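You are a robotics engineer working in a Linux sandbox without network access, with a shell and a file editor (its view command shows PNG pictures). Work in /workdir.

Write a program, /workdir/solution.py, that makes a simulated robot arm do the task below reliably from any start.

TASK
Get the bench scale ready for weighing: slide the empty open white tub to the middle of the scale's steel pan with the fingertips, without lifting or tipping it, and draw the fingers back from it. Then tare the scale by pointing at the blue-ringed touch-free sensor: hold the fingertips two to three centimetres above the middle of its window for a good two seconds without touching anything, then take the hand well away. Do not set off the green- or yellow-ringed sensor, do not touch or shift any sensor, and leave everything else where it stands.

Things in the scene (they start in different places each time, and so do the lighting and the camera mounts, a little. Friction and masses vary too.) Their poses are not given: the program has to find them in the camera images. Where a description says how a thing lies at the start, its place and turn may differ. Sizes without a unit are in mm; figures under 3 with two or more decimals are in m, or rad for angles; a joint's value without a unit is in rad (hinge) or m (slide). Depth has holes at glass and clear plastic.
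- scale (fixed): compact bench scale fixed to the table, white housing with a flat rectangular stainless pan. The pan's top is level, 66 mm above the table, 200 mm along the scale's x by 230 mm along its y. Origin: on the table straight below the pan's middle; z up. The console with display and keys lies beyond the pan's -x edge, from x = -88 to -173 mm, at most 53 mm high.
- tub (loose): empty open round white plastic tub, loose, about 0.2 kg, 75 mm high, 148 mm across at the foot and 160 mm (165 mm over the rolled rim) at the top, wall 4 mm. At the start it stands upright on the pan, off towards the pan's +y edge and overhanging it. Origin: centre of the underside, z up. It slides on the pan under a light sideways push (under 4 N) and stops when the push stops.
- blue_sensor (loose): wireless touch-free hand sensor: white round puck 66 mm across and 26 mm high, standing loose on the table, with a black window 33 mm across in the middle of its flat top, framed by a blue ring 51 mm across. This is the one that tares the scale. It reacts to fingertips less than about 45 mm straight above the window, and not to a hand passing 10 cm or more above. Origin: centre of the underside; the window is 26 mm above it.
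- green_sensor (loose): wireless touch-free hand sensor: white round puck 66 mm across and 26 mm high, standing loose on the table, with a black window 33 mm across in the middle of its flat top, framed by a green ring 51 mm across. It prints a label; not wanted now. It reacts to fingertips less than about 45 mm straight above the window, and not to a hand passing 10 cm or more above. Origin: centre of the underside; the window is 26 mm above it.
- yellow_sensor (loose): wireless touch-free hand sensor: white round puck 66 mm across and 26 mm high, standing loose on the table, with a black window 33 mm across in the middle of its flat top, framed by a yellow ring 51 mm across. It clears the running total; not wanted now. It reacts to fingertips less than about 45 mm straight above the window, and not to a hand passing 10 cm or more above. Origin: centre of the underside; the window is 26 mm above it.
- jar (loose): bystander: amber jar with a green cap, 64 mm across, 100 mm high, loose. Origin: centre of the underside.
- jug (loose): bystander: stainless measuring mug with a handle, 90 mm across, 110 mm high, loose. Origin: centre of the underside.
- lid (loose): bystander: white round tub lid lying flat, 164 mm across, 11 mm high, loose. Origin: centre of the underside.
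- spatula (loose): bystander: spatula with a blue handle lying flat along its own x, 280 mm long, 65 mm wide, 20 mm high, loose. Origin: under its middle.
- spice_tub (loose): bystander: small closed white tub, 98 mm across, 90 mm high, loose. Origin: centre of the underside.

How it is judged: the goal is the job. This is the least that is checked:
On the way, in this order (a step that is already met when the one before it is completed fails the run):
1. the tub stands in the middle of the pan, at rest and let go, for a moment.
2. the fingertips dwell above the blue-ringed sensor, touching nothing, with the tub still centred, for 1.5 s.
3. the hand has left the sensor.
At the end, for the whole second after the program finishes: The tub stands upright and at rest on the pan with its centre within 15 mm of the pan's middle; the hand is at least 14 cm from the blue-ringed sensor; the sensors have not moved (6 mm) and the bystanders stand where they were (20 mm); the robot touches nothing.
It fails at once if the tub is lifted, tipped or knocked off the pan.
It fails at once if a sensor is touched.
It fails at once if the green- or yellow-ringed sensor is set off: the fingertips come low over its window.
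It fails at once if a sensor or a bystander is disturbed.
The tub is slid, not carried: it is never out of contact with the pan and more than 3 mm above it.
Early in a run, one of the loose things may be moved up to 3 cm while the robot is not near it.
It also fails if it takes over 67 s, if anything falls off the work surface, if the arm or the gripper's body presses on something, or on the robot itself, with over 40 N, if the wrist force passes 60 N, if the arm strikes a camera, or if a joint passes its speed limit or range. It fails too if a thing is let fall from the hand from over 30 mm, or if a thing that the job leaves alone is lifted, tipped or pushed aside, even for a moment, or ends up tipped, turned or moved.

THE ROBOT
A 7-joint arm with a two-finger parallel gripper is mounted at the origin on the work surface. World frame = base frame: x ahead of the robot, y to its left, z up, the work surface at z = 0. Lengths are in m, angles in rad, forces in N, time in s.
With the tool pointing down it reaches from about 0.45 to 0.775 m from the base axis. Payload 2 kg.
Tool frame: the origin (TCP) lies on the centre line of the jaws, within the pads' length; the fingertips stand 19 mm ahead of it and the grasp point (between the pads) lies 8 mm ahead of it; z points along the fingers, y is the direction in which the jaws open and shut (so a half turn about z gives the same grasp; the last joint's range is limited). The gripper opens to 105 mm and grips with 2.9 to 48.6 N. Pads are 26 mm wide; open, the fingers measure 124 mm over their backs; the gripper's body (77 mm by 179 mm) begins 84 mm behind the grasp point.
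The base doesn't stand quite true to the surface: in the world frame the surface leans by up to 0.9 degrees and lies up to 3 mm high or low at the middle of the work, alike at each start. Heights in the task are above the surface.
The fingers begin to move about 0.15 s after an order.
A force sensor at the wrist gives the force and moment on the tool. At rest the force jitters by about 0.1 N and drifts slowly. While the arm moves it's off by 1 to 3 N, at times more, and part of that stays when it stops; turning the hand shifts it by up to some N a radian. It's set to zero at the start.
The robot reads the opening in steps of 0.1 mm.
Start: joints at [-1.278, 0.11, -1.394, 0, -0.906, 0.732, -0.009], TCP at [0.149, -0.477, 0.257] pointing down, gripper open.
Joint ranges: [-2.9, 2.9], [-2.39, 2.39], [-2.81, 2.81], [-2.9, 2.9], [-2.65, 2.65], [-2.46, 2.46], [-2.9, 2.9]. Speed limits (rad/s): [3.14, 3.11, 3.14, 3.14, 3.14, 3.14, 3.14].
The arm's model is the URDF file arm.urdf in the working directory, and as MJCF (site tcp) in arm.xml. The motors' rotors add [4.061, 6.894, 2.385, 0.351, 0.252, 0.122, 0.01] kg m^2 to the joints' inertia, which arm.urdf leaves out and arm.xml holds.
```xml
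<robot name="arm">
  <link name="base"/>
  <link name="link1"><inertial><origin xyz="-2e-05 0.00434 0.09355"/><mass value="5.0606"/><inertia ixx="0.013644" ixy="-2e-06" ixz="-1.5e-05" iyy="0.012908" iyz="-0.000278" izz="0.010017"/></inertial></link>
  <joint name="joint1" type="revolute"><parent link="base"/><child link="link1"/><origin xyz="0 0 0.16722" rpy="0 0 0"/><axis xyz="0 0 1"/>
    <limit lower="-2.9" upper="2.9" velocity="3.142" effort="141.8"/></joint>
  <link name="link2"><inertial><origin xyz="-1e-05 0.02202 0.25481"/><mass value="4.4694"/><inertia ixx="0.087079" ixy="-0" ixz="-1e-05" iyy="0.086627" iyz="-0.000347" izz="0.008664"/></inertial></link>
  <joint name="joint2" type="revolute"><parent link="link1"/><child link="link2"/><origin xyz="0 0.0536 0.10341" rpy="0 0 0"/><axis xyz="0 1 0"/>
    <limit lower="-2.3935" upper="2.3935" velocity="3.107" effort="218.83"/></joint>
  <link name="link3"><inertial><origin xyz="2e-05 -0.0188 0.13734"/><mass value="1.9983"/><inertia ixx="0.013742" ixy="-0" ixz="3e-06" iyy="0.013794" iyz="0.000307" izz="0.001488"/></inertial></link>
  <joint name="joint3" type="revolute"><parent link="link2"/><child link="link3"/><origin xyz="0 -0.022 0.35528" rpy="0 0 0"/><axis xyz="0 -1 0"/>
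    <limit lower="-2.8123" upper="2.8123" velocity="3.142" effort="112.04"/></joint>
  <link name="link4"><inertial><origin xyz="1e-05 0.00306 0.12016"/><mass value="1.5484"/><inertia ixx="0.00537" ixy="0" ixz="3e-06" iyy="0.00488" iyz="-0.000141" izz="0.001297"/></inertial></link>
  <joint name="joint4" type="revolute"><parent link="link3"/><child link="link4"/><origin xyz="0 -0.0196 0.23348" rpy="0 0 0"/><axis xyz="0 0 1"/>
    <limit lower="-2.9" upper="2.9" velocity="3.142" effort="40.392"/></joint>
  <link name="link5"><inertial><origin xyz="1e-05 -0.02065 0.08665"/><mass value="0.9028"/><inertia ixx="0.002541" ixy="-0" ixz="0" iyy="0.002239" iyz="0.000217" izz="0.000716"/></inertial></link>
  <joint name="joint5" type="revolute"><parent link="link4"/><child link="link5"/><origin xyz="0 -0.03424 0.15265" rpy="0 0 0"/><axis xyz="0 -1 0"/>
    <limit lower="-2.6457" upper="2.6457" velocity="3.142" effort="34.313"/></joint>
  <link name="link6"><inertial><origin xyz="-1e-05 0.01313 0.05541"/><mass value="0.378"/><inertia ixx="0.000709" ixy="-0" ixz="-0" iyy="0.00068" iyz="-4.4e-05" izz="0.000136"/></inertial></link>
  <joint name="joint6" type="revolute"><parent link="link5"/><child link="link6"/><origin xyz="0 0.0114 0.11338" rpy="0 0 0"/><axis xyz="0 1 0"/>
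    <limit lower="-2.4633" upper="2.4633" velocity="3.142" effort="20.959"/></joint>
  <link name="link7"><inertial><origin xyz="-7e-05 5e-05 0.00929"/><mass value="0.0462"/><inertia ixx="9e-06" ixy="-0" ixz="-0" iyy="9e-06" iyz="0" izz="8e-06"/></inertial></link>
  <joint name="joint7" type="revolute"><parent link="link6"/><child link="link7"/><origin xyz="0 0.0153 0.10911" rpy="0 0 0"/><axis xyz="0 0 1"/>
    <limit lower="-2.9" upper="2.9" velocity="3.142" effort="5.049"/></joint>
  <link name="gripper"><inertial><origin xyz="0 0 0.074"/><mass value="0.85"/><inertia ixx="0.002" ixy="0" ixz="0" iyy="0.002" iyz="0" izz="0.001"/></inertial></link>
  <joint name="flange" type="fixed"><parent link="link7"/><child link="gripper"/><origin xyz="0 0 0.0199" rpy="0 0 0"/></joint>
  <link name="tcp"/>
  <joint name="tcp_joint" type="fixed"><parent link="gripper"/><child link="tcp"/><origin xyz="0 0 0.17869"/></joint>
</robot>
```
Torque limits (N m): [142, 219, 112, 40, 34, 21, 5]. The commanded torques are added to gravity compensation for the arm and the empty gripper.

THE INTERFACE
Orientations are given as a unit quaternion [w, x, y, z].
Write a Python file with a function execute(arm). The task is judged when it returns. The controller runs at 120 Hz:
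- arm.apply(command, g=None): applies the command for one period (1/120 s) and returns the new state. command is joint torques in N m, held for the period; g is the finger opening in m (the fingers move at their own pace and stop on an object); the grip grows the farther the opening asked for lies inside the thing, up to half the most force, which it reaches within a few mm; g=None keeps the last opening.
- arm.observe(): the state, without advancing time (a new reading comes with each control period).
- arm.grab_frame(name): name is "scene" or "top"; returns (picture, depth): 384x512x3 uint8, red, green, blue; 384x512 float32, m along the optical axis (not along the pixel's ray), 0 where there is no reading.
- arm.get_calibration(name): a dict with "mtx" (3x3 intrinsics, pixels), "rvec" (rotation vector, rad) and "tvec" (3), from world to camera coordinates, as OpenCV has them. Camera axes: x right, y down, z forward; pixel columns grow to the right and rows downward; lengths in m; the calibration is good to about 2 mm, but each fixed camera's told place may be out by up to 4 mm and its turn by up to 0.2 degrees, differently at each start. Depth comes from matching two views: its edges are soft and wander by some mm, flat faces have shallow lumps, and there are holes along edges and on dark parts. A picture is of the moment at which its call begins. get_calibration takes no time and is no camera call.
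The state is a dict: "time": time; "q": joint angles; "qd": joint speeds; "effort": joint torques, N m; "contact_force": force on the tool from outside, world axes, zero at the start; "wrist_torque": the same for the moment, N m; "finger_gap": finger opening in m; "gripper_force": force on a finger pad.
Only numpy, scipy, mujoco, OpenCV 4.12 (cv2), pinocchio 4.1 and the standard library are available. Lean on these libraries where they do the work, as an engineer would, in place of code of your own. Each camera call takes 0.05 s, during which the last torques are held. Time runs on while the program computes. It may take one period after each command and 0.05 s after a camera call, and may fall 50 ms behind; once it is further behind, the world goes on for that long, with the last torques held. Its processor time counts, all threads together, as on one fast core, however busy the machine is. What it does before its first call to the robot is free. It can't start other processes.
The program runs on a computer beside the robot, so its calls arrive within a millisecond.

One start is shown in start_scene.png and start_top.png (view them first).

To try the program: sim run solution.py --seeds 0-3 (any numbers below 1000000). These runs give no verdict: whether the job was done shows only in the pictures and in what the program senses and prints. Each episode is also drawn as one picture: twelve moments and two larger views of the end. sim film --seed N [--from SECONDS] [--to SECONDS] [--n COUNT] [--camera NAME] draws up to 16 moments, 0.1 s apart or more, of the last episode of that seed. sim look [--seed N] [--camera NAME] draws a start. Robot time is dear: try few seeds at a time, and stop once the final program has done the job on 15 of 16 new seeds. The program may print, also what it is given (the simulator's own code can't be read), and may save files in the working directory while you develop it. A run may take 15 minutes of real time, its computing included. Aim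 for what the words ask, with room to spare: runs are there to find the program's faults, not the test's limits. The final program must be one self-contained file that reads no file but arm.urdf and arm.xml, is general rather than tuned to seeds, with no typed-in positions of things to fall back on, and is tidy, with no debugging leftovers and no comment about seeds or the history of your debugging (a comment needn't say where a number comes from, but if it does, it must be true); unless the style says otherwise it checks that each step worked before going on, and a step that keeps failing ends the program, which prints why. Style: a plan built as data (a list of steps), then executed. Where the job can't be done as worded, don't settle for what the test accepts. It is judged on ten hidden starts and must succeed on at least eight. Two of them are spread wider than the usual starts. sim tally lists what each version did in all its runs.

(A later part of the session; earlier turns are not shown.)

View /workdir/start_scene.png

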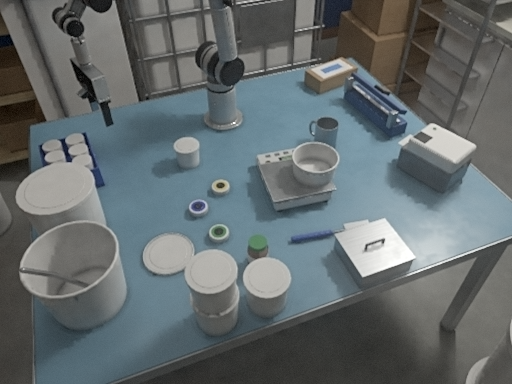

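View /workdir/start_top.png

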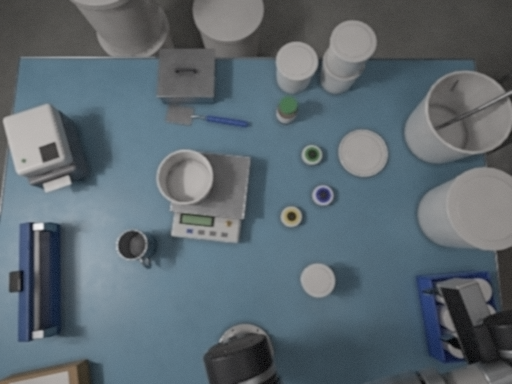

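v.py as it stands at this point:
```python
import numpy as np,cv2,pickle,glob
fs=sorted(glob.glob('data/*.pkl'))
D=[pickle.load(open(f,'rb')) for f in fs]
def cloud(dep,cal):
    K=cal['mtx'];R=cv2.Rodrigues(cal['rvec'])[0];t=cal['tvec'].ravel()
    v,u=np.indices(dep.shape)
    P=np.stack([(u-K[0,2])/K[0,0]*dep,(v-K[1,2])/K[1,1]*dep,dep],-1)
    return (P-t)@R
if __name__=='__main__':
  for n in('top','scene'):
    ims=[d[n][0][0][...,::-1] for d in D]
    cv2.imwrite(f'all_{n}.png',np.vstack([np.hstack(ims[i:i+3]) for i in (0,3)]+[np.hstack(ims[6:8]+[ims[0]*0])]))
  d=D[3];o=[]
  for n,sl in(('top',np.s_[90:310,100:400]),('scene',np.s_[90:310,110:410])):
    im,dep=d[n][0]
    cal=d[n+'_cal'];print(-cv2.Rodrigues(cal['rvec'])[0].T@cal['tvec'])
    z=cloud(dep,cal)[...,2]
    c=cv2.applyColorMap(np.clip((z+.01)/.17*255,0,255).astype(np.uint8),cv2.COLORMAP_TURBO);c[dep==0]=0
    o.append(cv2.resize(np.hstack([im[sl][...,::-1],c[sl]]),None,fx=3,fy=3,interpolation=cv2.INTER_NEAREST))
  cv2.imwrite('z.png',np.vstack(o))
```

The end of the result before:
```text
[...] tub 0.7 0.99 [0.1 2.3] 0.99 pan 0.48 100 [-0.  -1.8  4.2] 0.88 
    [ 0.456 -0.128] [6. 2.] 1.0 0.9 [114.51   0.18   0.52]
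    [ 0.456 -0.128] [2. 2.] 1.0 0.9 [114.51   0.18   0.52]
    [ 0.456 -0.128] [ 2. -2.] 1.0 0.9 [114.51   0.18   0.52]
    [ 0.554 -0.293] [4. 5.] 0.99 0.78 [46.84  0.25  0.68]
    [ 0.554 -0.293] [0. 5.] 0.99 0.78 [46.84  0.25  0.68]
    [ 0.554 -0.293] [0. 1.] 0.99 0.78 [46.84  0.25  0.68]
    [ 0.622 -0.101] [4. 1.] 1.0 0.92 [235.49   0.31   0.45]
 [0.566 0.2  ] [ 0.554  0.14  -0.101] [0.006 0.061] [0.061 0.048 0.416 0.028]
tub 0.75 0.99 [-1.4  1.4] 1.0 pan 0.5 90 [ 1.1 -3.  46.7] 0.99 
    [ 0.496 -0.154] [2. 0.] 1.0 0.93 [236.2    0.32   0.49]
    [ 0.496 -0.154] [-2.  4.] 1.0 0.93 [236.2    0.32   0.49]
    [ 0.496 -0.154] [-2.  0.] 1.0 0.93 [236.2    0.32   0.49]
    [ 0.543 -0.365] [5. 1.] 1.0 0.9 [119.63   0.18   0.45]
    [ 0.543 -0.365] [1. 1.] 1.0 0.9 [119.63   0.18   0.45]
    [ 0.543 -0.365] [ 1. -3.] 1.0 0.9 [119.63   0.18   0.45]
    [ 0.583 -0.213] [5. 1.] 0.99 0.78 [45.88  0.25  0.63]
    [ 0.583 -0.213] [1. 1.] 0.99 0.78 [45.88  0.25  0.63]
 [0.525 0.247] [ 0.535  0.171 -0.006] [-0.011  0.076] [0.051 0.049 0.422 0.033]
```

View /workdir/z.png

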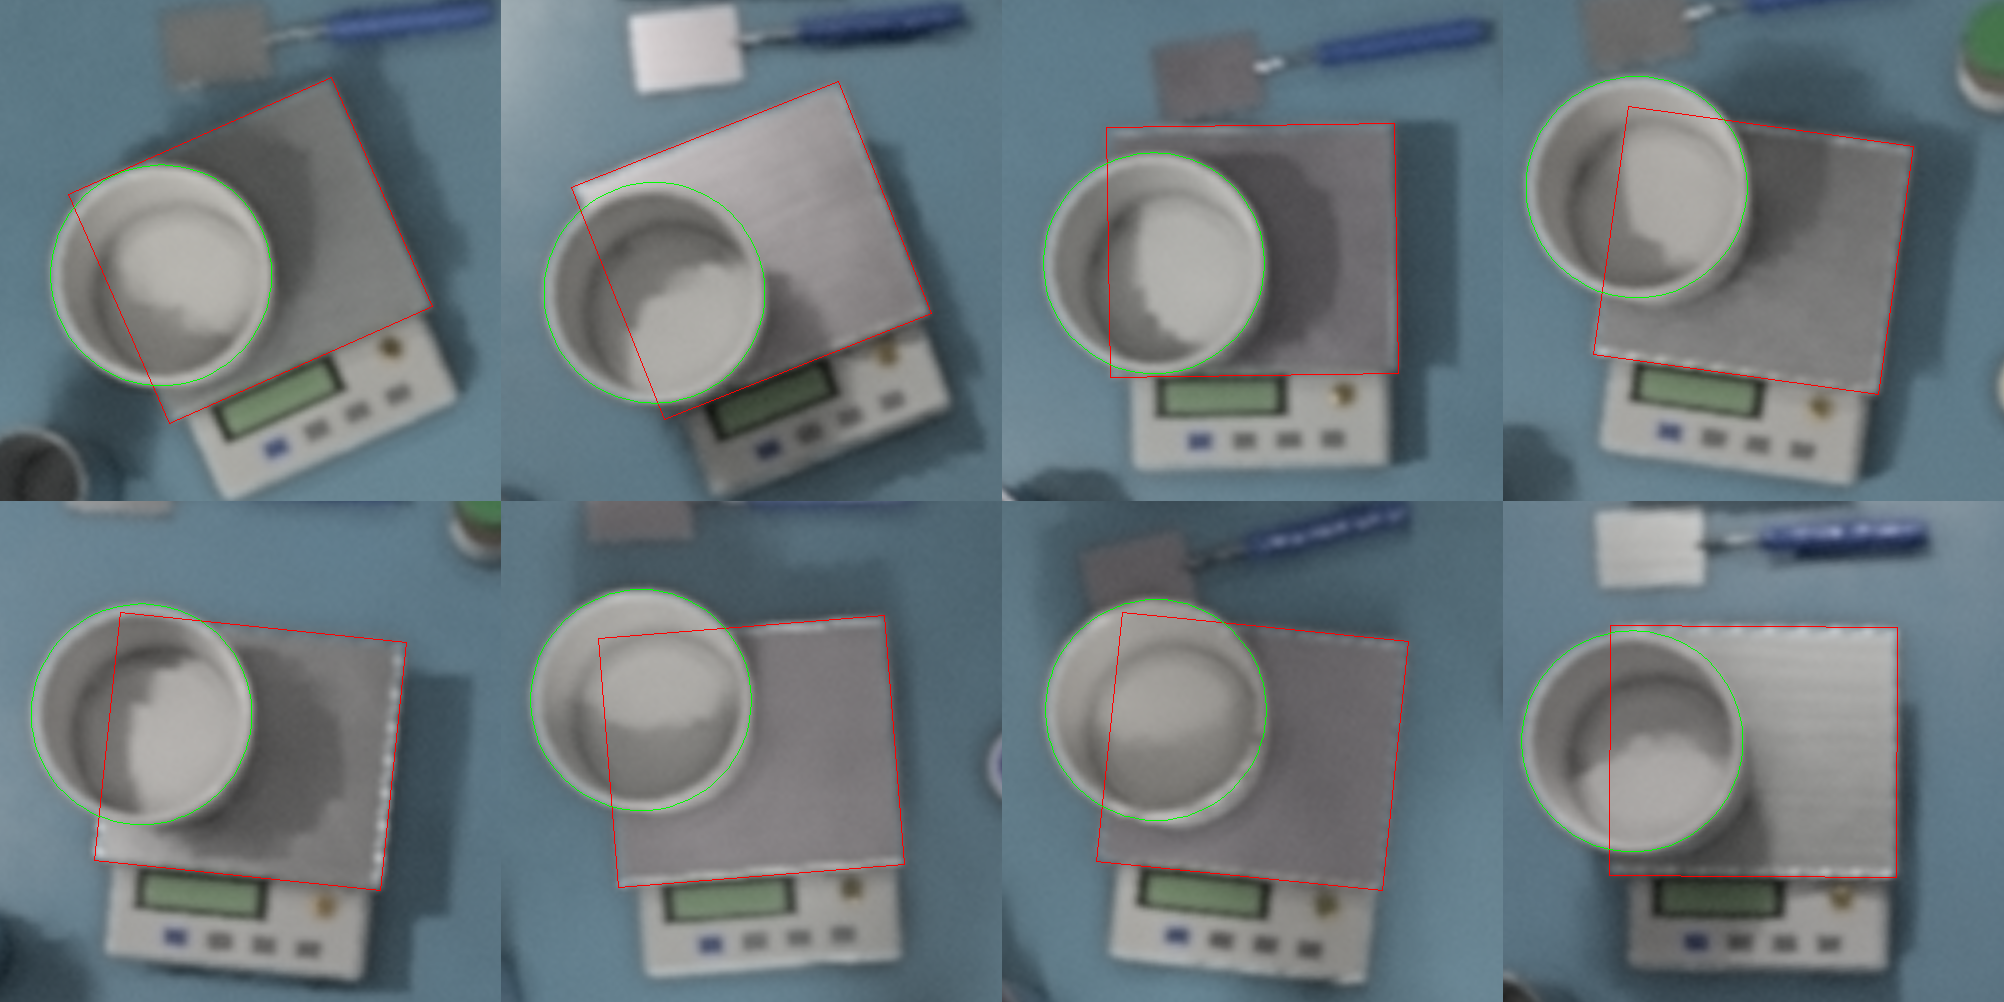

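```bash
cd /workdir; cat > solution.py <<'E'
"""Centre the tub on the bench scale's pan, then tare the scale at the blue sensor.

The job is the list PLAN at the end of this file. Things are found with the top
camera: roughly in its depth, finely in its colour picture. The camera's error is
measured on the way: in height by a light touch on the pan, sideways from where
the tub is seen after it has been seated between the two fingertips.
"""
from pathlib import Path
from typing import Callable, NamedTuple

import cv2
import mujoco
import numpy as np
from scipy import ndimage, optimize
from scipy.interpolate import CubicSpline
from scipy.spatial.transform import Rotation, Slerp

# Things (m). Heights are above the table.
PAN_HEIGHT, PAN_HALF = 0.066, np.array([0.100, 0.115])
TUB_HEIGHT, TUB_FOOT_R, TUB_TOP_R, TUB_RIM_R = 0.075, 0.074, 0.080, 0.0825
SENSOR_HEIGHT, SENSOR_R, RING_R, WINDOW_R = 0.026, 0.033, 0.0255, 0.0165
RING_HUES = {"blue": 230.0, "green": 120.0, "yellow": 50.0}  # degrees

# Hand (m).
TIP_AHEAD = 0.019  # fingertips ahead of the TCP
FINGER_LENGTH, FINGER_HALF_WIDTH, FINGER_THICKNESS = 0.095, 0.013, 0.010
BODY_HALF = np.array([0.0385, 0.0895, 0.060])

# The part of the table that is searched, and the cell size of its maps (m).
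WORK_MIN, WORK_MAX = np.array([0.15, -0.70]), np.array([0.95, 0.70])
CELL = 0.004

# How the job is done (m, rad, N, s).
TRAVEL_HEIGHT = 0.25  # of the fingertips, between places
MIN_CLEARANCE = 0.012
TOUCH_FORCE, BUMP_FORCE = 3.0, 12.0
PUSH_GAP, PUSH_TILT, PUSH_RUN_UP = 0.070, np.radians(15), 0.020
PUSH_HEIGHTS = (0.022, 0.040, 0.056)  # above the pan; the lowest with room is used
CENTRED = 0.005
MAX_CAMERA_ERROR = 0.014
HOVER_HEIGHT, HOVER_TIME = 0.025, 2.6


class StepFailed(Exception):
    """A step did not work; the message says why."""


def require(condition, why):
    if not condition:
        raise StepFailed(why)


# ---------------------------------------------------------------- geometry

class Pose(NamedTuple):
    """The point midway between the fingertips, and the tool's axes."""
    tip: np.ndarray
    axes: np.ndarray

    def shifted(self, x=0.0, y=0.0, z=0.0):
        return Pose(self.tip + (x, y, z), self.axes)


def hand_axes(heading, tilt=0.0):
    """Fingers down, leaning `tilt` towards `heading`, with the jaws across it."""
    return Rotation.from_euler("ZY", [heading, np.pi - tilt]).as_matrix()


def half_turn(axes):
    return axes * (-1, -1, 1)


def rot2(angle):
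    c, s = np.cos(angle), np.sin(angle)
    return np.array([[c, -s], [s, c]])


def circle(count):
    angles = np.linspace(0, 2 * np.pi, count, endpoint=False)
    return np.stack([np.cos(angles), np.sin(angles)], -1)


def square_grid(half, step):
    n = round(half / step)
    return step * (np.moveaxis(np.indices((2 * n + 1, 2 * n + 1)), 0, -1) - n)


def clearance(pose, gap, points):
    """Distance from the hand to the points, passing over a few stray ones."""
    local = (points - pose.tip) @ pose.axes
    fingers = np.array([FINGER_HALF_WIDTH, gap / 2 + FINGER_THICKNESS, FINGER_LENGTH / 2])
    boxes = ((FINGER_LENGTH / 2, fingers), (FINGER_LENGTH + BODY_HALF[2], BODY_HALF))
    distance = np.min([
        np.linalg.norm(np.maximum(np.abs(local + (0, 0, back)) - half, 0), axis=1)
        for back, half in boxes], axis=0)
    return np.partition(distance, 4)[4] if len(distance) > 4 else np.inf


# -------------------------------------------------------------- perception

class View:
    """Averaged frames of one camera, as points with heights above the table."""

    def __init__(self, frames, calibration):
        self.K, self.t = np.asarray(calibration["mtx"]), np.ravel(calibration["tvec"])
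        self.R = cv2.Rodrigues(np.asarray(calibration["rvec"], float))[0]
        self.rgb = np.mean([rgb for rgb, _ in frames], axis=0, dtype=np.float32)
        depths = np.array([depth for _, depth in frames])
        readings = (depths > 0).sum(0)
        v, u = np.nonzero(readings > len(frames) / 2)
        depth = depths.sum(0)[v, u] / readings[v, u]
        rays = np.stack([u, v, np.ones(len(u))], -1) @ np.linalg.inv(self.K).T
        points = (rays * depth[:, None] - self.t) @ self.R
        points = points[np.all((points[:, :2] > WORK_MIN) & (points[:, :2] < WORK_MAX), axis=1)]

        sample = points[::7]
        basis = np.c_[sample[:, :2], np.ones(len(sample))]
        self.plane = np.zeros(3)
        for band in (0.025, 0.010, 0.005, 0.004):
            on_table = np.abs(sample[:, 2] - basis @ self.plane) < band
            self.plane = np.linalg.lstsq(basis[on_table], sample[on_table, 2], rcond=None)[0]
        self.xy = points[:, :2]
        self.height = points[:, 2] - self.table_z(self.xy)

    def table_z(self, xy):
        return xy @ self.plane[:2] + self.plane[2]

    def point(self, xy, height):
        return np.concatenate([xy, (self.table_z(xy) + height)[..., None]], -1)

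    def colour(self, xy, height):
        """The picture sampled at a 2-D array of places, all at one height."""
        pixels = (self.point(xy, height) @ self.R.T + self.t) @ self.K.T
        uv = (pixels[..., :2] / pixels[..., 2:]).astype(np.float32)
        return cv2.remap(self.rgb, uv, None, cv2.INTER_CUBIC, borderMode=cv2.BORDER_REPLICATE)

    def layer(self, low, high):
        """Map of the cells that hold a point between the two heights."""
        cells = np.zeros(cell_of(WORK_MAX) + 1, np.float32)
        cells[tuple(cell_of(self.xy[(self.height > low) & (self.height < high)]).T)] = 1
        return cells


def cell_of(xy):
    return np.round((xy - WORK_MIN) / CELL).astype(int)


def place_of(cell):
    return WORK_MIN + CELL * np.asarray(cell)


def peak(array):
    return np.unravel_index(np.argmax(array), array.shape)


def ring_cover(layer, inner, outer):
    """For each cell, the share of a ring round it that the layer fills."""
    radius = np.linalg.norm(square_grid(outer, CELL), axis=-1)
    kernel = ((radius >= inner) & (radius <= outer)).astype(np.float32)
    return cv2.filter2D(layer, -1, kernel / kernel.sum(), borderType=cv2.BORDER_CONSTANT)


def colour_step(profiles):
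    slope = ndimage.gaussian_filter1d(profiles, 2, axis=1, order=1, mode="nearest")
    return np.linalg.norm(slope, axis=-1)


def bright_line(profiles):
    return -ndimage.gaussian_filter1d(profiles[..., 0], 3, axis=1, order=2, mode="nearest")


def fit_outline(view, height, pose, outline, normals, feature):
    """Snap an outline at pose (x, y, yaw) to a feature in the colour picture.

    Returns the pose and the share of the outline that lies on the feature.
    """
    offsets = np.linspace(-0.008, 0.008, 33)
    for _ in range(2):
        yaw = pose[2]
        places, outward = pose[:2] + outline @ rot2(yaw).T, normals @ rot2(yaw).T
        profiles = view.colour(places[:, None] + offsets[:, None] * outward[:, None], height)
        seen = places + offsets[2:-2][feature(profiles)[:, 2:-2].argmax(1), None] * outward

        def misfit(x):
            across = np.sum(((seen - x[:2]) @ rot2(x[2]) - outline) * normals, axis=1)
            return np.append(across, 0.01 * (x[2] - yaw))  # pins the yaw of a circle

        pose = optimize.least_squares(misfit, pose, loss="cauchy", f_scale=0.001, max_nfev=15).x
    return pose, np.mean(np.abs(misfit(pose)) < 0.002)


def find_tub(view):
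    """Centre of the tub: a rim at its height round a floor at the pan's height."""
    top = PAN_HEIGHT + TUB_HEIGHT
    rim = ring_cover(view.layer(top - 0.030, top + 0.010), TUB_TOP_R - 0.007, TUB_TOP_R + 0.001)
    floor = ring_cover(view.layer(PAN_HEIGHT - 0.004, PAN_HEIGHT + 0.014), 0, 0.05)
    score = rim * floor
    require(score.max() > 0.3, "no upright tub is seen on the scale")
    normals = circle(72)
    pose, support = fit_outline(view, top, np.append(place_of(peak(score)), 0),
                                TUB_TOP_R * normals, normals, bright_line)
    require(support > 0.5, "the tub's rim is not clear in the picture")
    return pose[:2]


def find_pan(view, tub):
    """Pose (x, y, yaw) of the pan, from the part that the tub leaves in view."""
    level = view.layer(PAN_HEIGHT - 0.006, PAN_HEIGHT + 0.008)
    votes = level - view.layer(-0.02, PAN_HEIGHT - 0.010)
    search, reach = 0.124, 0.156
    around = square_grid(search + reach, CELL)
    votes = ndimage.map_coordinates(votes, np.moveaxis(cell_of(tub + around), -1, 0), order=0)
    votes[np.linalg.norm(around, axis=-1) < TUB_RIM_R] = 0
    shifts, grid = square_grid(search, CELL), square_grid(reach, CELL)
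    candidates = []
    for yaw in np.radians(np.arange(-90, 90, 4)):
        inside = np.abs(grid @ rot2(yaw)) <= PAN_HALF
        shape = (inside[..., 0] & inside[..., 1]).astype(np.float32)
        score = cv2.matchTemplate(votes, shape, cv2.TM_CCORR) / shape.sum()
        candidates.append((score.max(), *(place_of(cell_of(tub)) + shifts[peak(score)]), yaw))
    score, *pose = max(candidates)
    require(score > 0.25, "no pan is seen under the tub")

    along = np.linspace(-0.92, 0.92, 40)
    normals = np.repeat([[1, 0], [0, 1], [-1, 0], [0, -1]], len(along), axis=0)
    outline = (normals + np.tile(along, 4)[:, None] * normals[:, ::-1]) * PAN_HALF
    inner = pose[:2] + (outline - 0.008 * normals) @ rot2(pose[2]).T
    visible = ndimage.map_coordinates(level, cell_of(inner).T, order=0) > 0
    visible &= np.linalg.norm(inner - tub, axis=1) > TUB_RIM_R + 0.004
    require(visible.sum() > 30, "too little of the pan's edge is in view")
    pose, support = fit_outline(view, PAN_HEIGHT, np.array(pose), outline[visible],
                                normals[visible], colour_step)
    require(support > 0.45, "the pan's edge is not clear in the picture")
    return pose


def find_sensors(view):
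    """Window centres by ring colour: low round pucks that look like a target."""
    puck = view.layer(SENSOR_HEIGHT - 0.008, SENSOR_HEIGHT + 0.008)
    score = ring_cover(puck, 0, SENSOR_R - 0.006) - ring_cover(puck, SENSOR_R + 0.006, SENSOR_R + 0.014)
    blobs, count = ndimage.label(score > 0.45)
    radius = np.linalg.norm(square_grid(SENSOR_R - 0.003, 0.001), axis=-1)
    edges = [WINDOW_R - 0.002, WINDOW_R + 0.002, RING_R - 0.002, RING_R + 0.002]
    target = np.interp(radius, edges, [0, 0.2, 0.2, 1]).astype(np.float32)
    disc = (radius <= SENSOR_R - 0.003).astype(np.float32)
    found = []
    for cell in ndimage.maximum_position(score, blobs, np.arange(1, count + 1)):
        whiteness = view.colour(place_of(cell) + square_grid(0.044, 0.001), SENSOR_HEIGHT).min(-1)
        match = cv2.matchTemplate(whiteness, target, cv2.TM_CCOEFF_NORMED, mask=disc)
        centre = place_of(cell) + 0.001 * (np.array(peak(match)) - len(match) // 2)
        ring = view.colour(centre + circle(24)[None] * (WINDOW_R + RING_R) / 2, SENSOR_HEIGHT)
        hue, saturation, _ = cv2.cvtColor(np.median(ring, axis=1, keepdims=True) / 255,
                                          cv2.COLOR_RGB2HSV).ravel()
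        found += [(match.max(), name, centre) for name, ring_hue in RING_HUES.items()
                  if abs(hue - ring_hue) < 32 and saturation > 0.08 and match.max() > 0.55]
    return {name: centre for _, name, centre in sorted(found, key=lambda item: item[0])}


# ------------------------------------------------------------------ motion

class Robot:
    """Kinematics, smooth moves and a computed-torque controller."""

    PERIOD = 1 / 120
    KP, KD, KI = 900.0, 55.0, 4000.0
    MAX_TRIM = np.array([12, 12, 10, 4, 4, 3, 1.0])  # N m of integral action
    MAX_TORQUE = 0.9 * np.array([142, 219, 112, 40, 34, 21, 5])
    POSTURE = np.array([0, 0.2, -1.3, 0, -0.9, 0.75, 0])
    JOINT_SPEED = 1.3

    def __init__(self, arm):
        self.model = mujoco.MjModel.from_xml_path(str(Path(__file__).with_name("arm.xml")))
        self.model.opt.gravity[:] = 0  # the arm compensates gravity itself
        self.data = mujoco.MjData(self.model)
        self.site = self.model.site("tcp").id
        self.arm = arm
        self.state = arm.observe()
        self.q_goal = np.array(self.state["q"])
        self.trim = np.zeros(7)
        self.gap = None

    def pose_at(self, q):
        self.data.qpos[:] = q
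        mujoco.mj_kinematics(self.model, self.data)
        axes = self.data.site_xmat[self.site].reshape(3, 3).copy()
        return Pose(self.data.site_xpos[self.site] + TIP_AHEAD * axes[:, 2], axes)

    @property
    def pose(self):
        return self.pose_at(self.state["q"])

    @property
    def force(self):
        return np.array(self.state["contact_force"])

    def solve(self, pose, q):
        """Joint angles for a pose, starting from q; the spare joint leans to POSTURE."""
        q, jacobian = np.array(q), np.zeros((6, 7))
        for _ in range(60):
            now = self.pose_at(q)
            mujoco.mj_comPos(self.model, self.data)
            mujoco.mj_jac(self.model, self.data, jacobian[:3], jacobian[3:], now.tip,
                          self.model.site_bodyid[self.site])
            error = np.append(pose.tip - now.tip, cv2.Rodrigues(pose.axes @ now.axes.T)[0])
            lean = 0.3 * (self.POSTURE - q) * (0, 1, 1, 1, 1, 1, 0)
            step = lean + np.linalg.lstsq(jacobian, error - jacobian @ lean, rcond=1e-3)[0]
            size = np.abs(step).max()
            q += step * min(1, 0.3 / max(size, 1e-9))
            if size < 2e-4:
                break
        in_range = np.all(np.abs(q) < self.model.jnt_range[:, 1] - 0.1)
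        require(np.abs(error).max() < 1e-3 and in_range, f"the hand cannot reach {pose.tip.round(3)}")
        return q

    def handier(self, pose):
        """The pose or its half turn, whichever leaves the last joint nearer its middle."""
        middle = hand_axes(np.arctan2(pose.tip[1], pose.tip[0]))
        return pose if pose.axes[:, 1] @ middle[:, 1] >= 0 else Pose(pose.tip, half_turn(pose.axes))

    def tick(self, qd_goal=0.0, qdd_goal=0.0):
        error = self.q_goal - self.state["q"]
        self.data.qpos[:], self.data.qvel[:] = self.state["q"], self.state["qd"]
        self.data.qacc[:] = qdd_goal + self.KP * error + self.KD * (qd_goal - self.data.qvel)
        mujoco.mj_inverse(self.model, self.data)
        growth = np.zeros(7)
        mujoco.mj_mulM(self.model, self.data, growth, self.KI * self.PERIOD * error)
        self.trim = np.clip(self.trim + growth, -self.MAX_TRIM, self.MAX_TRIM)
        torque = np.clip(self.data.qfrc_inverse + self.trim, -self.MAX_TORQUE, self.MAX_TORQUE)
        self.state = self.arm.apply(torque, self.gap)

    def hold(self, seconds):
        for _ in range(round(seconds / self.PERIOD)):
            self.tick()

    def follow(self, knots, duration, stop=None):
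        """Run through joint knots with least jerk. True if `stop` cut the move short."""
        path = CubicSpline(np.linspace(0, 1, len(knots)), knots)
        turn = np.abs(np.diff(knots, axis=0)).sum(0).max()
        duration = max(duration, 1.875 * turn / self.JOINT_SPEED, 0.5)
        u = np.linspace(0, 1, round(duration / self.PERIOD) + 1)
        q = path(u ** 3 * (10 - 15 * u + 6 * u ** 2))
        qd = np.gradient(q, self.PERIOD, axis=0)
        qdd = np.gradient(qd, self.PERIOD, axis=0)
        self.hold(0.03)
        for self.q_goal, speed, acceleration in zip(q, qd, qdd):
            self.tick(speed, acceleration)
            if stop is not None and stop():
                self.q_goal = np.array(self.state["q"])
                return True
        return False

    def swing(self, q):
        """Move in joint space; for use at travel height."""
        self.follow(np.array([self.q_goal, q]), 0.7)

    def line(self, goal, speed, stop=None):
        """Move the fingertips straight to a pose at a mean speed."""
        start = self.pose_at(self.q_goal)
        length = np.linalg.norm(goal.tip - start.tip)
        shares = np.linspace(0, 1, 3 + int(length / 0.025))[1:]
        turns = Slerp([0, 1], Rotation.from_matrix([start.axes, goal.axes]))(shares).as_matrix()
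        knots = [self.q_goal]
        for share, axes in zip(shares, turns):
            knots.append(self.solve(Pose(start.tip + share * (goal.tip - start.tip), axes), knots[-1]))
        return self.follow(np.array(knots), length / speed, stop)

    def guarded_line(self, goal, speed):
        """A straight move that fails as soon as the hand bumps into something."""
        rest = self.force
        bumped = self.line(goal, speed, lambda: np.linalg.norm(self.force - rest) > BUMP_FORCE)
        require(not bumped, "the hand met an unexpected force")

    def look(self, frame_count=3):
        self.hold(0.25)
        frames = []
        for _ in range(frame_count):
            frames.append(self.arm.grab_frame("top"))
            self.hold(0.03)
        view = View(frames, self.arm.get_calibration("top"))
        self.hold(0.05)
        return view


# --------------------------------------------------------------------- job

class Job:
    """What is known of the bench, and the actions and checks the plan is made of."""

    def __init__(self, arm):
        self.robot = Robot(arm)
        self.home = self.robot.q_goal.copy()
        self.view = self.tub = self.pan = self.sensors = None  # as the camera sees them
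        self.camera_error = np.zeros(3)  # added to a seen point, gives the true one
        self.touch = self.seat = self.hover = None  # results of actions, for their checks

    def world(self, xy, height):
        return self.view.point(xy, height) + self.camera_error

    def obstacles(self, near, without_tub=False):
        view = self.view
        keep = (view.height > 0.015) & (np.linalg.norm(view.xy - near, axis=1) < 0.3)
        keep &= view.height < TRAVEL_HEIGHT - 0.012  # anything higher is the arm
        if without_tub:
            keep &= np.linalg.norm(view.xy - self.tub, axis=1) > TUB_RIM_R + 0.012
        return self.world(view.xy[keep], view.height[keep])

    def aloft(self, pose):
        """The pose raised to travel height."""
        return pose.shifted(z=self.world(pose.tip[:2], TRAVEL_HEIGHT)[2] - pose.tip[2])

    def travel_above(self, pose):
        self.robot.swing(self.robot.solve(self.aloft(pose), self.robot.q_goal))

    def rise(self):
        if self.view is not None:
            self.robot.line(self.aloft(self.robot.pose_at(self.robot.q_goal)), 0.16)

    def set_gap(self, gap):
        """Wait for the fingers to reach an opening."""
        self.robot.gap = gap
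        for _ in range(40):
            if abs(self.robot.state["finger_gap"] - gap) < 0.002:
                return
            self.robot.hold(0.05)
        raise StepFailed(f"the fingers did not reach an opening of {gap * 1000:.0f} mm")

    def look_at_tub(self):
        self.view = self.robot.look()
        self.tub = find_tub(self.view)
        self.robot.hold(0.05)

    def tub_offset(self):
        return np.linalg.norm(self.pan[:2] - self.tub)

    def push_poses(self, stop_short):
        """Poses before and after a push of the tub towards the pan's middle.

        The tub settles between the two parted fingertips, so it ends a known
        way ahead of them. The hand leans so that its fingers clear the rim.
        Also returns the place the tub should reach.
        """
        direction = (self.pan[:2] - self.tub) / self.tub_offset()
        goal = self.pan[:2] - min(stop_short, self.tub_offset() / 2) * direction
        axes = hand_axes(np.arctan2(direction[1], direction[0]), PUSH_TILT)
        obstacles = self.obstacles(self.tub, without_tub=True)
        for height in PUSH_HEIGHTS:
            radius = np.interp(height, [0, TUB_HEIGHT], [TUB_FOOT_R, TUB_TOP_R])
            lead = np.sqrt(radius ** 2 - (PUSH_GAP / 2) ** 2) + FINGER_HALF_WIDTH * np.cos(PUSH_TILT)
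            before, after = (
                self.robot.handier(Pose(self.world(xy - lead * direction, PAN_HEIGHT + height), axes))
                for xy in (self.tub - PUSH_RUN_UP * direction, goal))
            after = Pose(after.tip, before.axes)
            if min(clearance(pose, PUSH_GAP, obstacles) for pose in (before, after)) > MIN_CLEARANCE:
                return before, after, goal
        raise StepFailed("there is no room for the fingers behind the tub")

    def roomiest(self, tips, obstacles):
        """Of hands pointing down at these places, the one with most room round it."""
        poses = [self.robot.handier(Pose(tip, hand_axes(np.arctan2(tip[1], tip[0]) + turn)))
                 for tip in tips for turn in np.radians([0, 30, -30, 60, -60, 85])]
        room = [round(clearance(pose, 0, obstacles), 3) for pose in poses]
        require(max(room) > MIN_CLEARANCE, "there is no room for the hand")
        return poses[np.argmax(room)]

    # Actions.

    def survey(self):
        self.look_at_tub()
        self.pan = find_pan(self.view, self.tub)
        self.robot.hold(0.05)
        self.sensors = find_sensors(self.view)

    def touch_pan(self):
        """Feel for the pan's top, at the corner farthest from the tub."""
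        robot = self.robot
        corners = (PAN_HALF - 0.025) * np.array([[1, 1], [1, -1], [-1, 1], [-1, -1]])
        spot = max(self.pan[:2] + corners @ rot2(self.pan[2]).T,
                   key=lambda xy: np.linalg.norm(xy - self.tub))
        seen = self.view.point(spot, PAN_HEIGHT)
        obstacles = self.obstacles(spot)
        pose = self.roomiest([seen], obstacles[obstacles[:, 2] > seen[2] + 0.025])
        robot.gap = 0.0
        self.travel_above(pose)
        self.set_gap(0.0)
        robot.guarded_line(pose.shifted(z=MAX_CAMERA_ERROR), 0.13)
        robot.hold(0.2)
        recent = []

        def touched():
            recent.append(robot.force[2])
            return recent[-1] - np.median(recent[-40:]) > TOUCH_FORCE

        felt = robot.line(pose.shifted(z=-MAX_CAMERA_ERROR), 0.008, touched)
        self.touch = robot.pose.tip[2] - seen[2] if felt else None
        self.rise()

    def slide_tub(self, stop_short):
        """Push the tub to `stop_short` of the middle, draw back, and look at it."""
        robot = self.robot
        robot.gap = PUSH_GAP
        self.travel_above(self.push_poses(stop_short)[0])
        self.look_at_tub()  # things may have been moved since the last look
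        before, after, goal = self.push_poses(stop_short)
        self.travel_above(before)
        self.set_gap(PUSH_GAP)
        robot.guarded_line(before, 0.11)
        robot.guarded_line(after, 0.030)
        robot.hold(0.2)
        self.seat = goal + (self.camera_error + robot.pose.tip - after.tip)[:2]
        back = before.tip - after.tip
        robot.line(after.shifted(*(PUSH_RUN_UP * back / np.linalg.norm(back))), 0.035)
        self.rise()
        self.look_at_tub()

    def dwell_over_sensor(self, colour):
        robot = self.robot
        window = self.sensors[colour]
        tip = self.world(window, SENSOR_HEIGHT + HOVER_HEIGHT)
        obstacles = self.obstacles(window)
        pose = self.roomiest([tip], obstacles[obstacles[:, 2] > tip[2] - 0.012])
        robot.gap = 0.0
        self.travel_above(pose)
        self.set_gap(0.0)
        robot.guarded_line(pose, 0.10)
        robot.hold(0.2)
        self.hover = []
        for _ in range(round(HOVER_TIME / robot.PERIOD)):
            robot.tick()
            self.hover.append(robot.pose.tip - tip)
        self.rise()

    def withdraw(self):
        self.robot.swing(self.home)
        self.look_at_tub()

    # Checks. Each raises StepFailed, or returns a line for the log.

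    def check_survey(self):
        require("blue" in self.sensors, "the blue-ringed sensor is not seen")
        return f"tub {self.tub_offset() * 1000:.1f} mm from the middle; sensors {sorted(self.sensors)}"

    def check_touch(self):
        require(self.touch is not None and abs(self.touch) < MAX_CAMERA_ERROR - 0.002,
                "the pan was not felt near the height at which it is seen")
        self.camera_error[2] = self.touch
        return f"pan felt {self.touch * 1000:+.1f} mm from where it is seen"

    def check_seated(self):
        error = self.seat - self.tub
        require(np.linalg.norm(error) < MAX_CAMERA_ERROR, "the tub did not follow the fingers")
        self.camera_error[:2] = error
        return f"tub {self.tub_offset() * 1000:.1f} mm from the middle; camera out by {(error * 1000).round(1)} mm"

    def check_centred(self):
        line = self.check_seated()
        require(self.tub_offset() < CENTRED, f"the tub is still {self.tub_offset() * 1000:.1f} mm from the middle")
        return line

    def check_dwell(self):
        stray = np.linalg.norm(self.hover, axis=1).max()
        require(stray < 0.003, f"the fingertips strayed {stray * 1000:.1f} mm")
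        return f"held {HOVER_TIME} s within {stray * 1000:.1f} mm"

    def check_end(self):
        require(self.tub_offset() < 2 * CENTRED, "the tub is no longer in the middle")
        away = np.linalg.norm(self.robot.pose.tip - self.world(self.sensors["blue"], SENSOR_HEIGHT))
        require(away > 0.2, "the hand is still near the sensor")
        for name, place in find_sensors(self.view).items():
            require(np.linalg.norm(place - self.sensors.get(name, place)) < 0.005, f"the {name} sensor has moved")
        return f"tub {self.tub_offset() * 1000:.1f} mm from the middle; hand {away * 100:.0f} cm from the sensor"


class Step(NamedTuple):
    name: str
    action: Callable
    arguments: tuple
    check: Callable
    tries: int


PLAN = [
    Step("survey the bench", Job.survey, (), Job.check_survey, 3),
    Step("feel the pan's height", Job.touch_pan, (), Job.check_touch, 2),
    Step("slide the tub most of the way", Job.slide_tub, (0.022,), Job.check_seated, 2),
    Step("slide the tub to the middle", Job.slide_tub, (0.0,), Job.check_centred, 3),
    Step("survey the bench again", Job.survey, (), Job.check_survey, 3),
    Step("point at the blue sensor", Job.dwell_over_sensor, ("blue",), Job.check_dwell, 2),
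    Step("take the hand away", Job.withdraw, (), Job.check_end, 2),
]


def run_step(job, step):
    """Try a step until its check passes. A failed try ends with the hand raised."""
    for attempt in range(1, step.tries + 1):
        try:
            step.action(job, *step.arguments)
            outcome = step.check(job)
        except StepFailed as failure:
            print(f"{step.name}: try {attempt} of {step.tries} failed: {failure}")
            job.rise()
        else:
            print(f"{job.robot.state['time']:5.1f} s  {step.name}: {outcome}")
            return
    raise StepFailed(f"could not {step.name}")


def execute(arm):
    cv2.setNumThreads(1)
    job = Job(arm)
    try:
        for step in PLAN:
            run_step(job, step)
    except StepFailed as failure:
        print(f"Stopped: {failure}.")
    else:
        print("Done: the tub is centred and the tare sensor has been pointed at.")
    job.robot.hold(0.3)
E
cat > mkdev.sh <<'E'
cat solution.py > dev.py
cat >> dev.py <<'F'

import pickle
_ex=execute
class Spy:
    def __init__(s,a): s.a=a; s.log=[]; s.frames=[]
    def observe(s): return s.a.observe()
    def get_calibration(s,n): return s.a.get_calibration(n)
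    def grab_frame(s,n):
        f=s.a.grab_frame(n); s.frames.append(f); return f
    def apply(s,c,g=None):
        st=s.a.apply(c,g); s.log.append(np.r_[st['time'],st['q'],R[0].q_goal,st['contact_force'],st['finger_gap'],c]); return st
R=[];J=[]
_i=Job.__init__
def _n(s,a): _i(s,a); R.append(s.robot); J.append(s)
Job.__init__=_n
def execute(arm):
    s=Spy(arm)
    try: _ex(s)
    finally:
        c=arm.get_calibration('top');j=J[0]
        print('pan',j.pan.round(3),'panz-model',(j.world(np.array([.55,0]),0)[2]*1000).round(1),'blue',j.sensors['blue'].round(3))
        sc=[arm.grab_frame('scene') for _ in range(3)]
        pickle.dump(dict(log=np.array(s.log),frames=s.frames,cal=c,scene=sc,scal=arm.get_calibration('scene'),err=j.camera_error,pan=j.pan,tub=j.tub,sensors=j.sensors),open('/workdir/logs/%d.pkl'%int(abs(c['tvec'].ravel()[0])*1e7),'wb'))
F
E
mkdir -p logs; cat > t.py <<'E'
from v import D
from solution import *
import time
cv2.setNumThreads(1)
np.set_printoptions(suppress=True,precision=3)
for d in D:
    t0=time.process_time();V=View(d['top'],d['top_cal']);t1=time.process_time()
    tub=find_tub(V);t2=time.process_time();pan=find_pan(V,tub);t3=time.process_time();S=find_sensors(V);t4=time.process_time()
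    print(tub,pan,S,np.diff([t0,t1,t2,t3,t4]))
class A:
    def observe(s): return dict(q=np.array([-1.278, 0.11, -1.394, 0, -0.906, 0.732, -0.009]))
r=Robot(A());print(r.pose, hand_axes(-1.278))
for h in np.radians(np.arange(-180,180,30)):
  for tip in([.55,.28,.09],[.55,.28,.25],[.68,.15,.25],[.42,.15,.09],[.42,-.1,.05]):
    try:
        t0=time.process_time();q=r.solve(r.handier(Pose(np.array(tip),hand_axes(h,PUSH_TILT))),r.q_goal)
        if tip[2]==.09 and tip[0]>.5:print(np.degrees(h).round(),q,round(time.process_time()-t0,4))
    except StepFailed as e: print(np.degrees(h).round(),e)
E
python3 t.py
```

```text
[0.49  0.235] [0.526 0.183 0.42 ] {'yellow': array([ 0.583, -0.158]), 'green': array([ 0.493, -0.395]), 'blue': array([ 0.539, -0.245])} [0.153 0.08  0.205 0.076]
[0.5   0.194] [0.548 0.132 0.381] {'yellow': array([ 0.605, -0.209]), 'green': array([ 0.447, -0.176]), 'blue': array([ 0.517, -0.418])} [0.11  0.063 0.219 0.07 ]
[0.518 0.225] [0.546 0.164 0.017] {'yellow': array([ 0.483, -0.322]), 'green': array([ 0.638, -0.189]), 'blue': array([ 0.524, -0.156])} [0.073 0.049 0.204 0.066]
[0.572 0.199] [ 0.542  0.123 -0.138] {'yellow': array([ 0.44 , -0.109]), 'green': array([ 0.646, -0.237]), 'blue': array([ 0.424, -0.276])} [0.079 0.049 0.204 0.065]
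[0.531 0.196] [ 0.521  0.124 -0.106] {'yellow': array([ 0.47 , -0.142]), 'green': array([ 0.489, -0.437]), 'blue': array([ 0.552, -0.281])} [0.094 0.062 0.243 0.064]
[0.552 0.198] [0.529 0.127 0.081] {'yellow': array([ 0.44 , -0.159]), 'green': array([ 0.458, -0.39 ]), 'blue': array([ 0.526, -0.097])} [0.046 0.053 0.207 0.079]
[0.566 0.2  ] [ 0.554  0.14  -0.101] {'yellow': array([ 0.554, -0.293]), 'green': array([ 0.456, -0.128]), 'blue': array([ 0.622, -0.101])} [0.07  0.059 0.205 0.08 ]
[0.525 0.246] [ 0.535  0.171 -0.004] {'yellow': array([ 0.583, -0.213]), 'green': array([ 0.543, -0.365]), 'blue': array([ 0.496, -0.154])} [0.079 0.063 0.22  0.078]
Pose(tip=array([ 0.149, -0.477,  0.238]), axes=array([[-0.297,  0.955, -0.   ],
       [ 0.955,  0.297,  0.   ],
       [ 0.   ,  0.   , -1.   ]])) [[-0.289  0.957  0.   ]
 [ 0.957  0.289 -0.   ]
 [-0.     0.    -1.   ]]
-180.0 [ 0.398  0.731 -0.949  0.101 -0.768  0.935  0.399] 0.0015
-150.0 [ 0.472  0.755 -0.913 -0.013 -0.765  0.97  -0.052] 0.0008
-120.0 [ 0.545  0.72  -0.97  -0.126 -0.767  0.915 -0.501] 0.0006
-90.0 [ 0.604  0.634 -1.102 -0.215 -0.765  0.792 -0.948] 0.0009
-60.0 [ 0.633  0.519 -1.273 -0.265 -0.747  0.639  1.734] 0.0009
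-30.0 [ 0.619  0.401 -1.438 -0.255 -0.711  0.492  1.222] 0.0013
0.0 [ 0.554  0.311 -1.554 -0.157 -0.674  0.384  0.616] 0.001
30.0 [ 0.451  0.281 -1.588  0.022 -0.661  0.351 -0.082] 0.0011
60.0 [ 0.354  0.324 -1.531  0.188 -0.684  0.407 -0.764] 0.0009
90.0 [ 0.3    0.422 -1.4    0.263 -0.724  0.527 -1.346] 0.0009
120.0 [ 0.297  0.542 -1.231  0.257 -0.756  0.678  1.3  ] 0.0008
150.0 [ 0.334  0.653 -1.066  0.197 -0.77   0.826  0.846] 0.0006
```

```bash
cd /workdir; python3 - <<'E'
s=open('solution.py').read()
a=s.index('        """The pose or its half turn');b=s.index('    def tick')
s=s[:a]+'''        """The pose or its half turn: the nearer one, if the last joint has the range."""
        middle = hand_axes(np.arctan2(pose.tip[1], pose.tip[0]))[:, 1]
        usable = [axes for axes in (pose.axes, half_turn(pose.axes)) if axes[:, 1] @ middle > -0.6]
        jaws = self.pose.axes[:, 1]
        return Pose(pose.tip, max(usable, key=lambda axes: axes[:, 1] @ jaws))

'''+s[b:]
open('solution.py','w').write(s)
E
sh mkdev.sh; sim run dev.py --seeds 0; ls pics logs
```

```text
seed 0: ran (10.75 s)
  peaks (forces smoothed over 0.04 s; joint_speed as a share of its limit): {'wrist_N': 7.63, 'joint_speed': 0.42}
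  printed:
      0.7 s  survey the bench: tub 81.4 mm from the middle; sensors ['blue', 'green', 'yellow']
      7.9 s  feel the pan's height: pan felt +4.3 mm from where it is seen
    slide the tub most of the way: try 1 of 2 failed: the hand cannot reach [0.608 0.292 0.249]
    slide the tub most of the way: try 2 of 2 failed: the hand cannot reach [0.608 0.292 0.249]
    Stopped: could not slide the tub most of the way.
    pan [ 0.542  0.123 -0.137] panz-model -0.7 blue [ 0.424 -0.276]
seed 0 drawn, picture: /workdir/pics/film_9_0.png
1 run
logs:
474553.pkl

pics:
film_9_0.png
```

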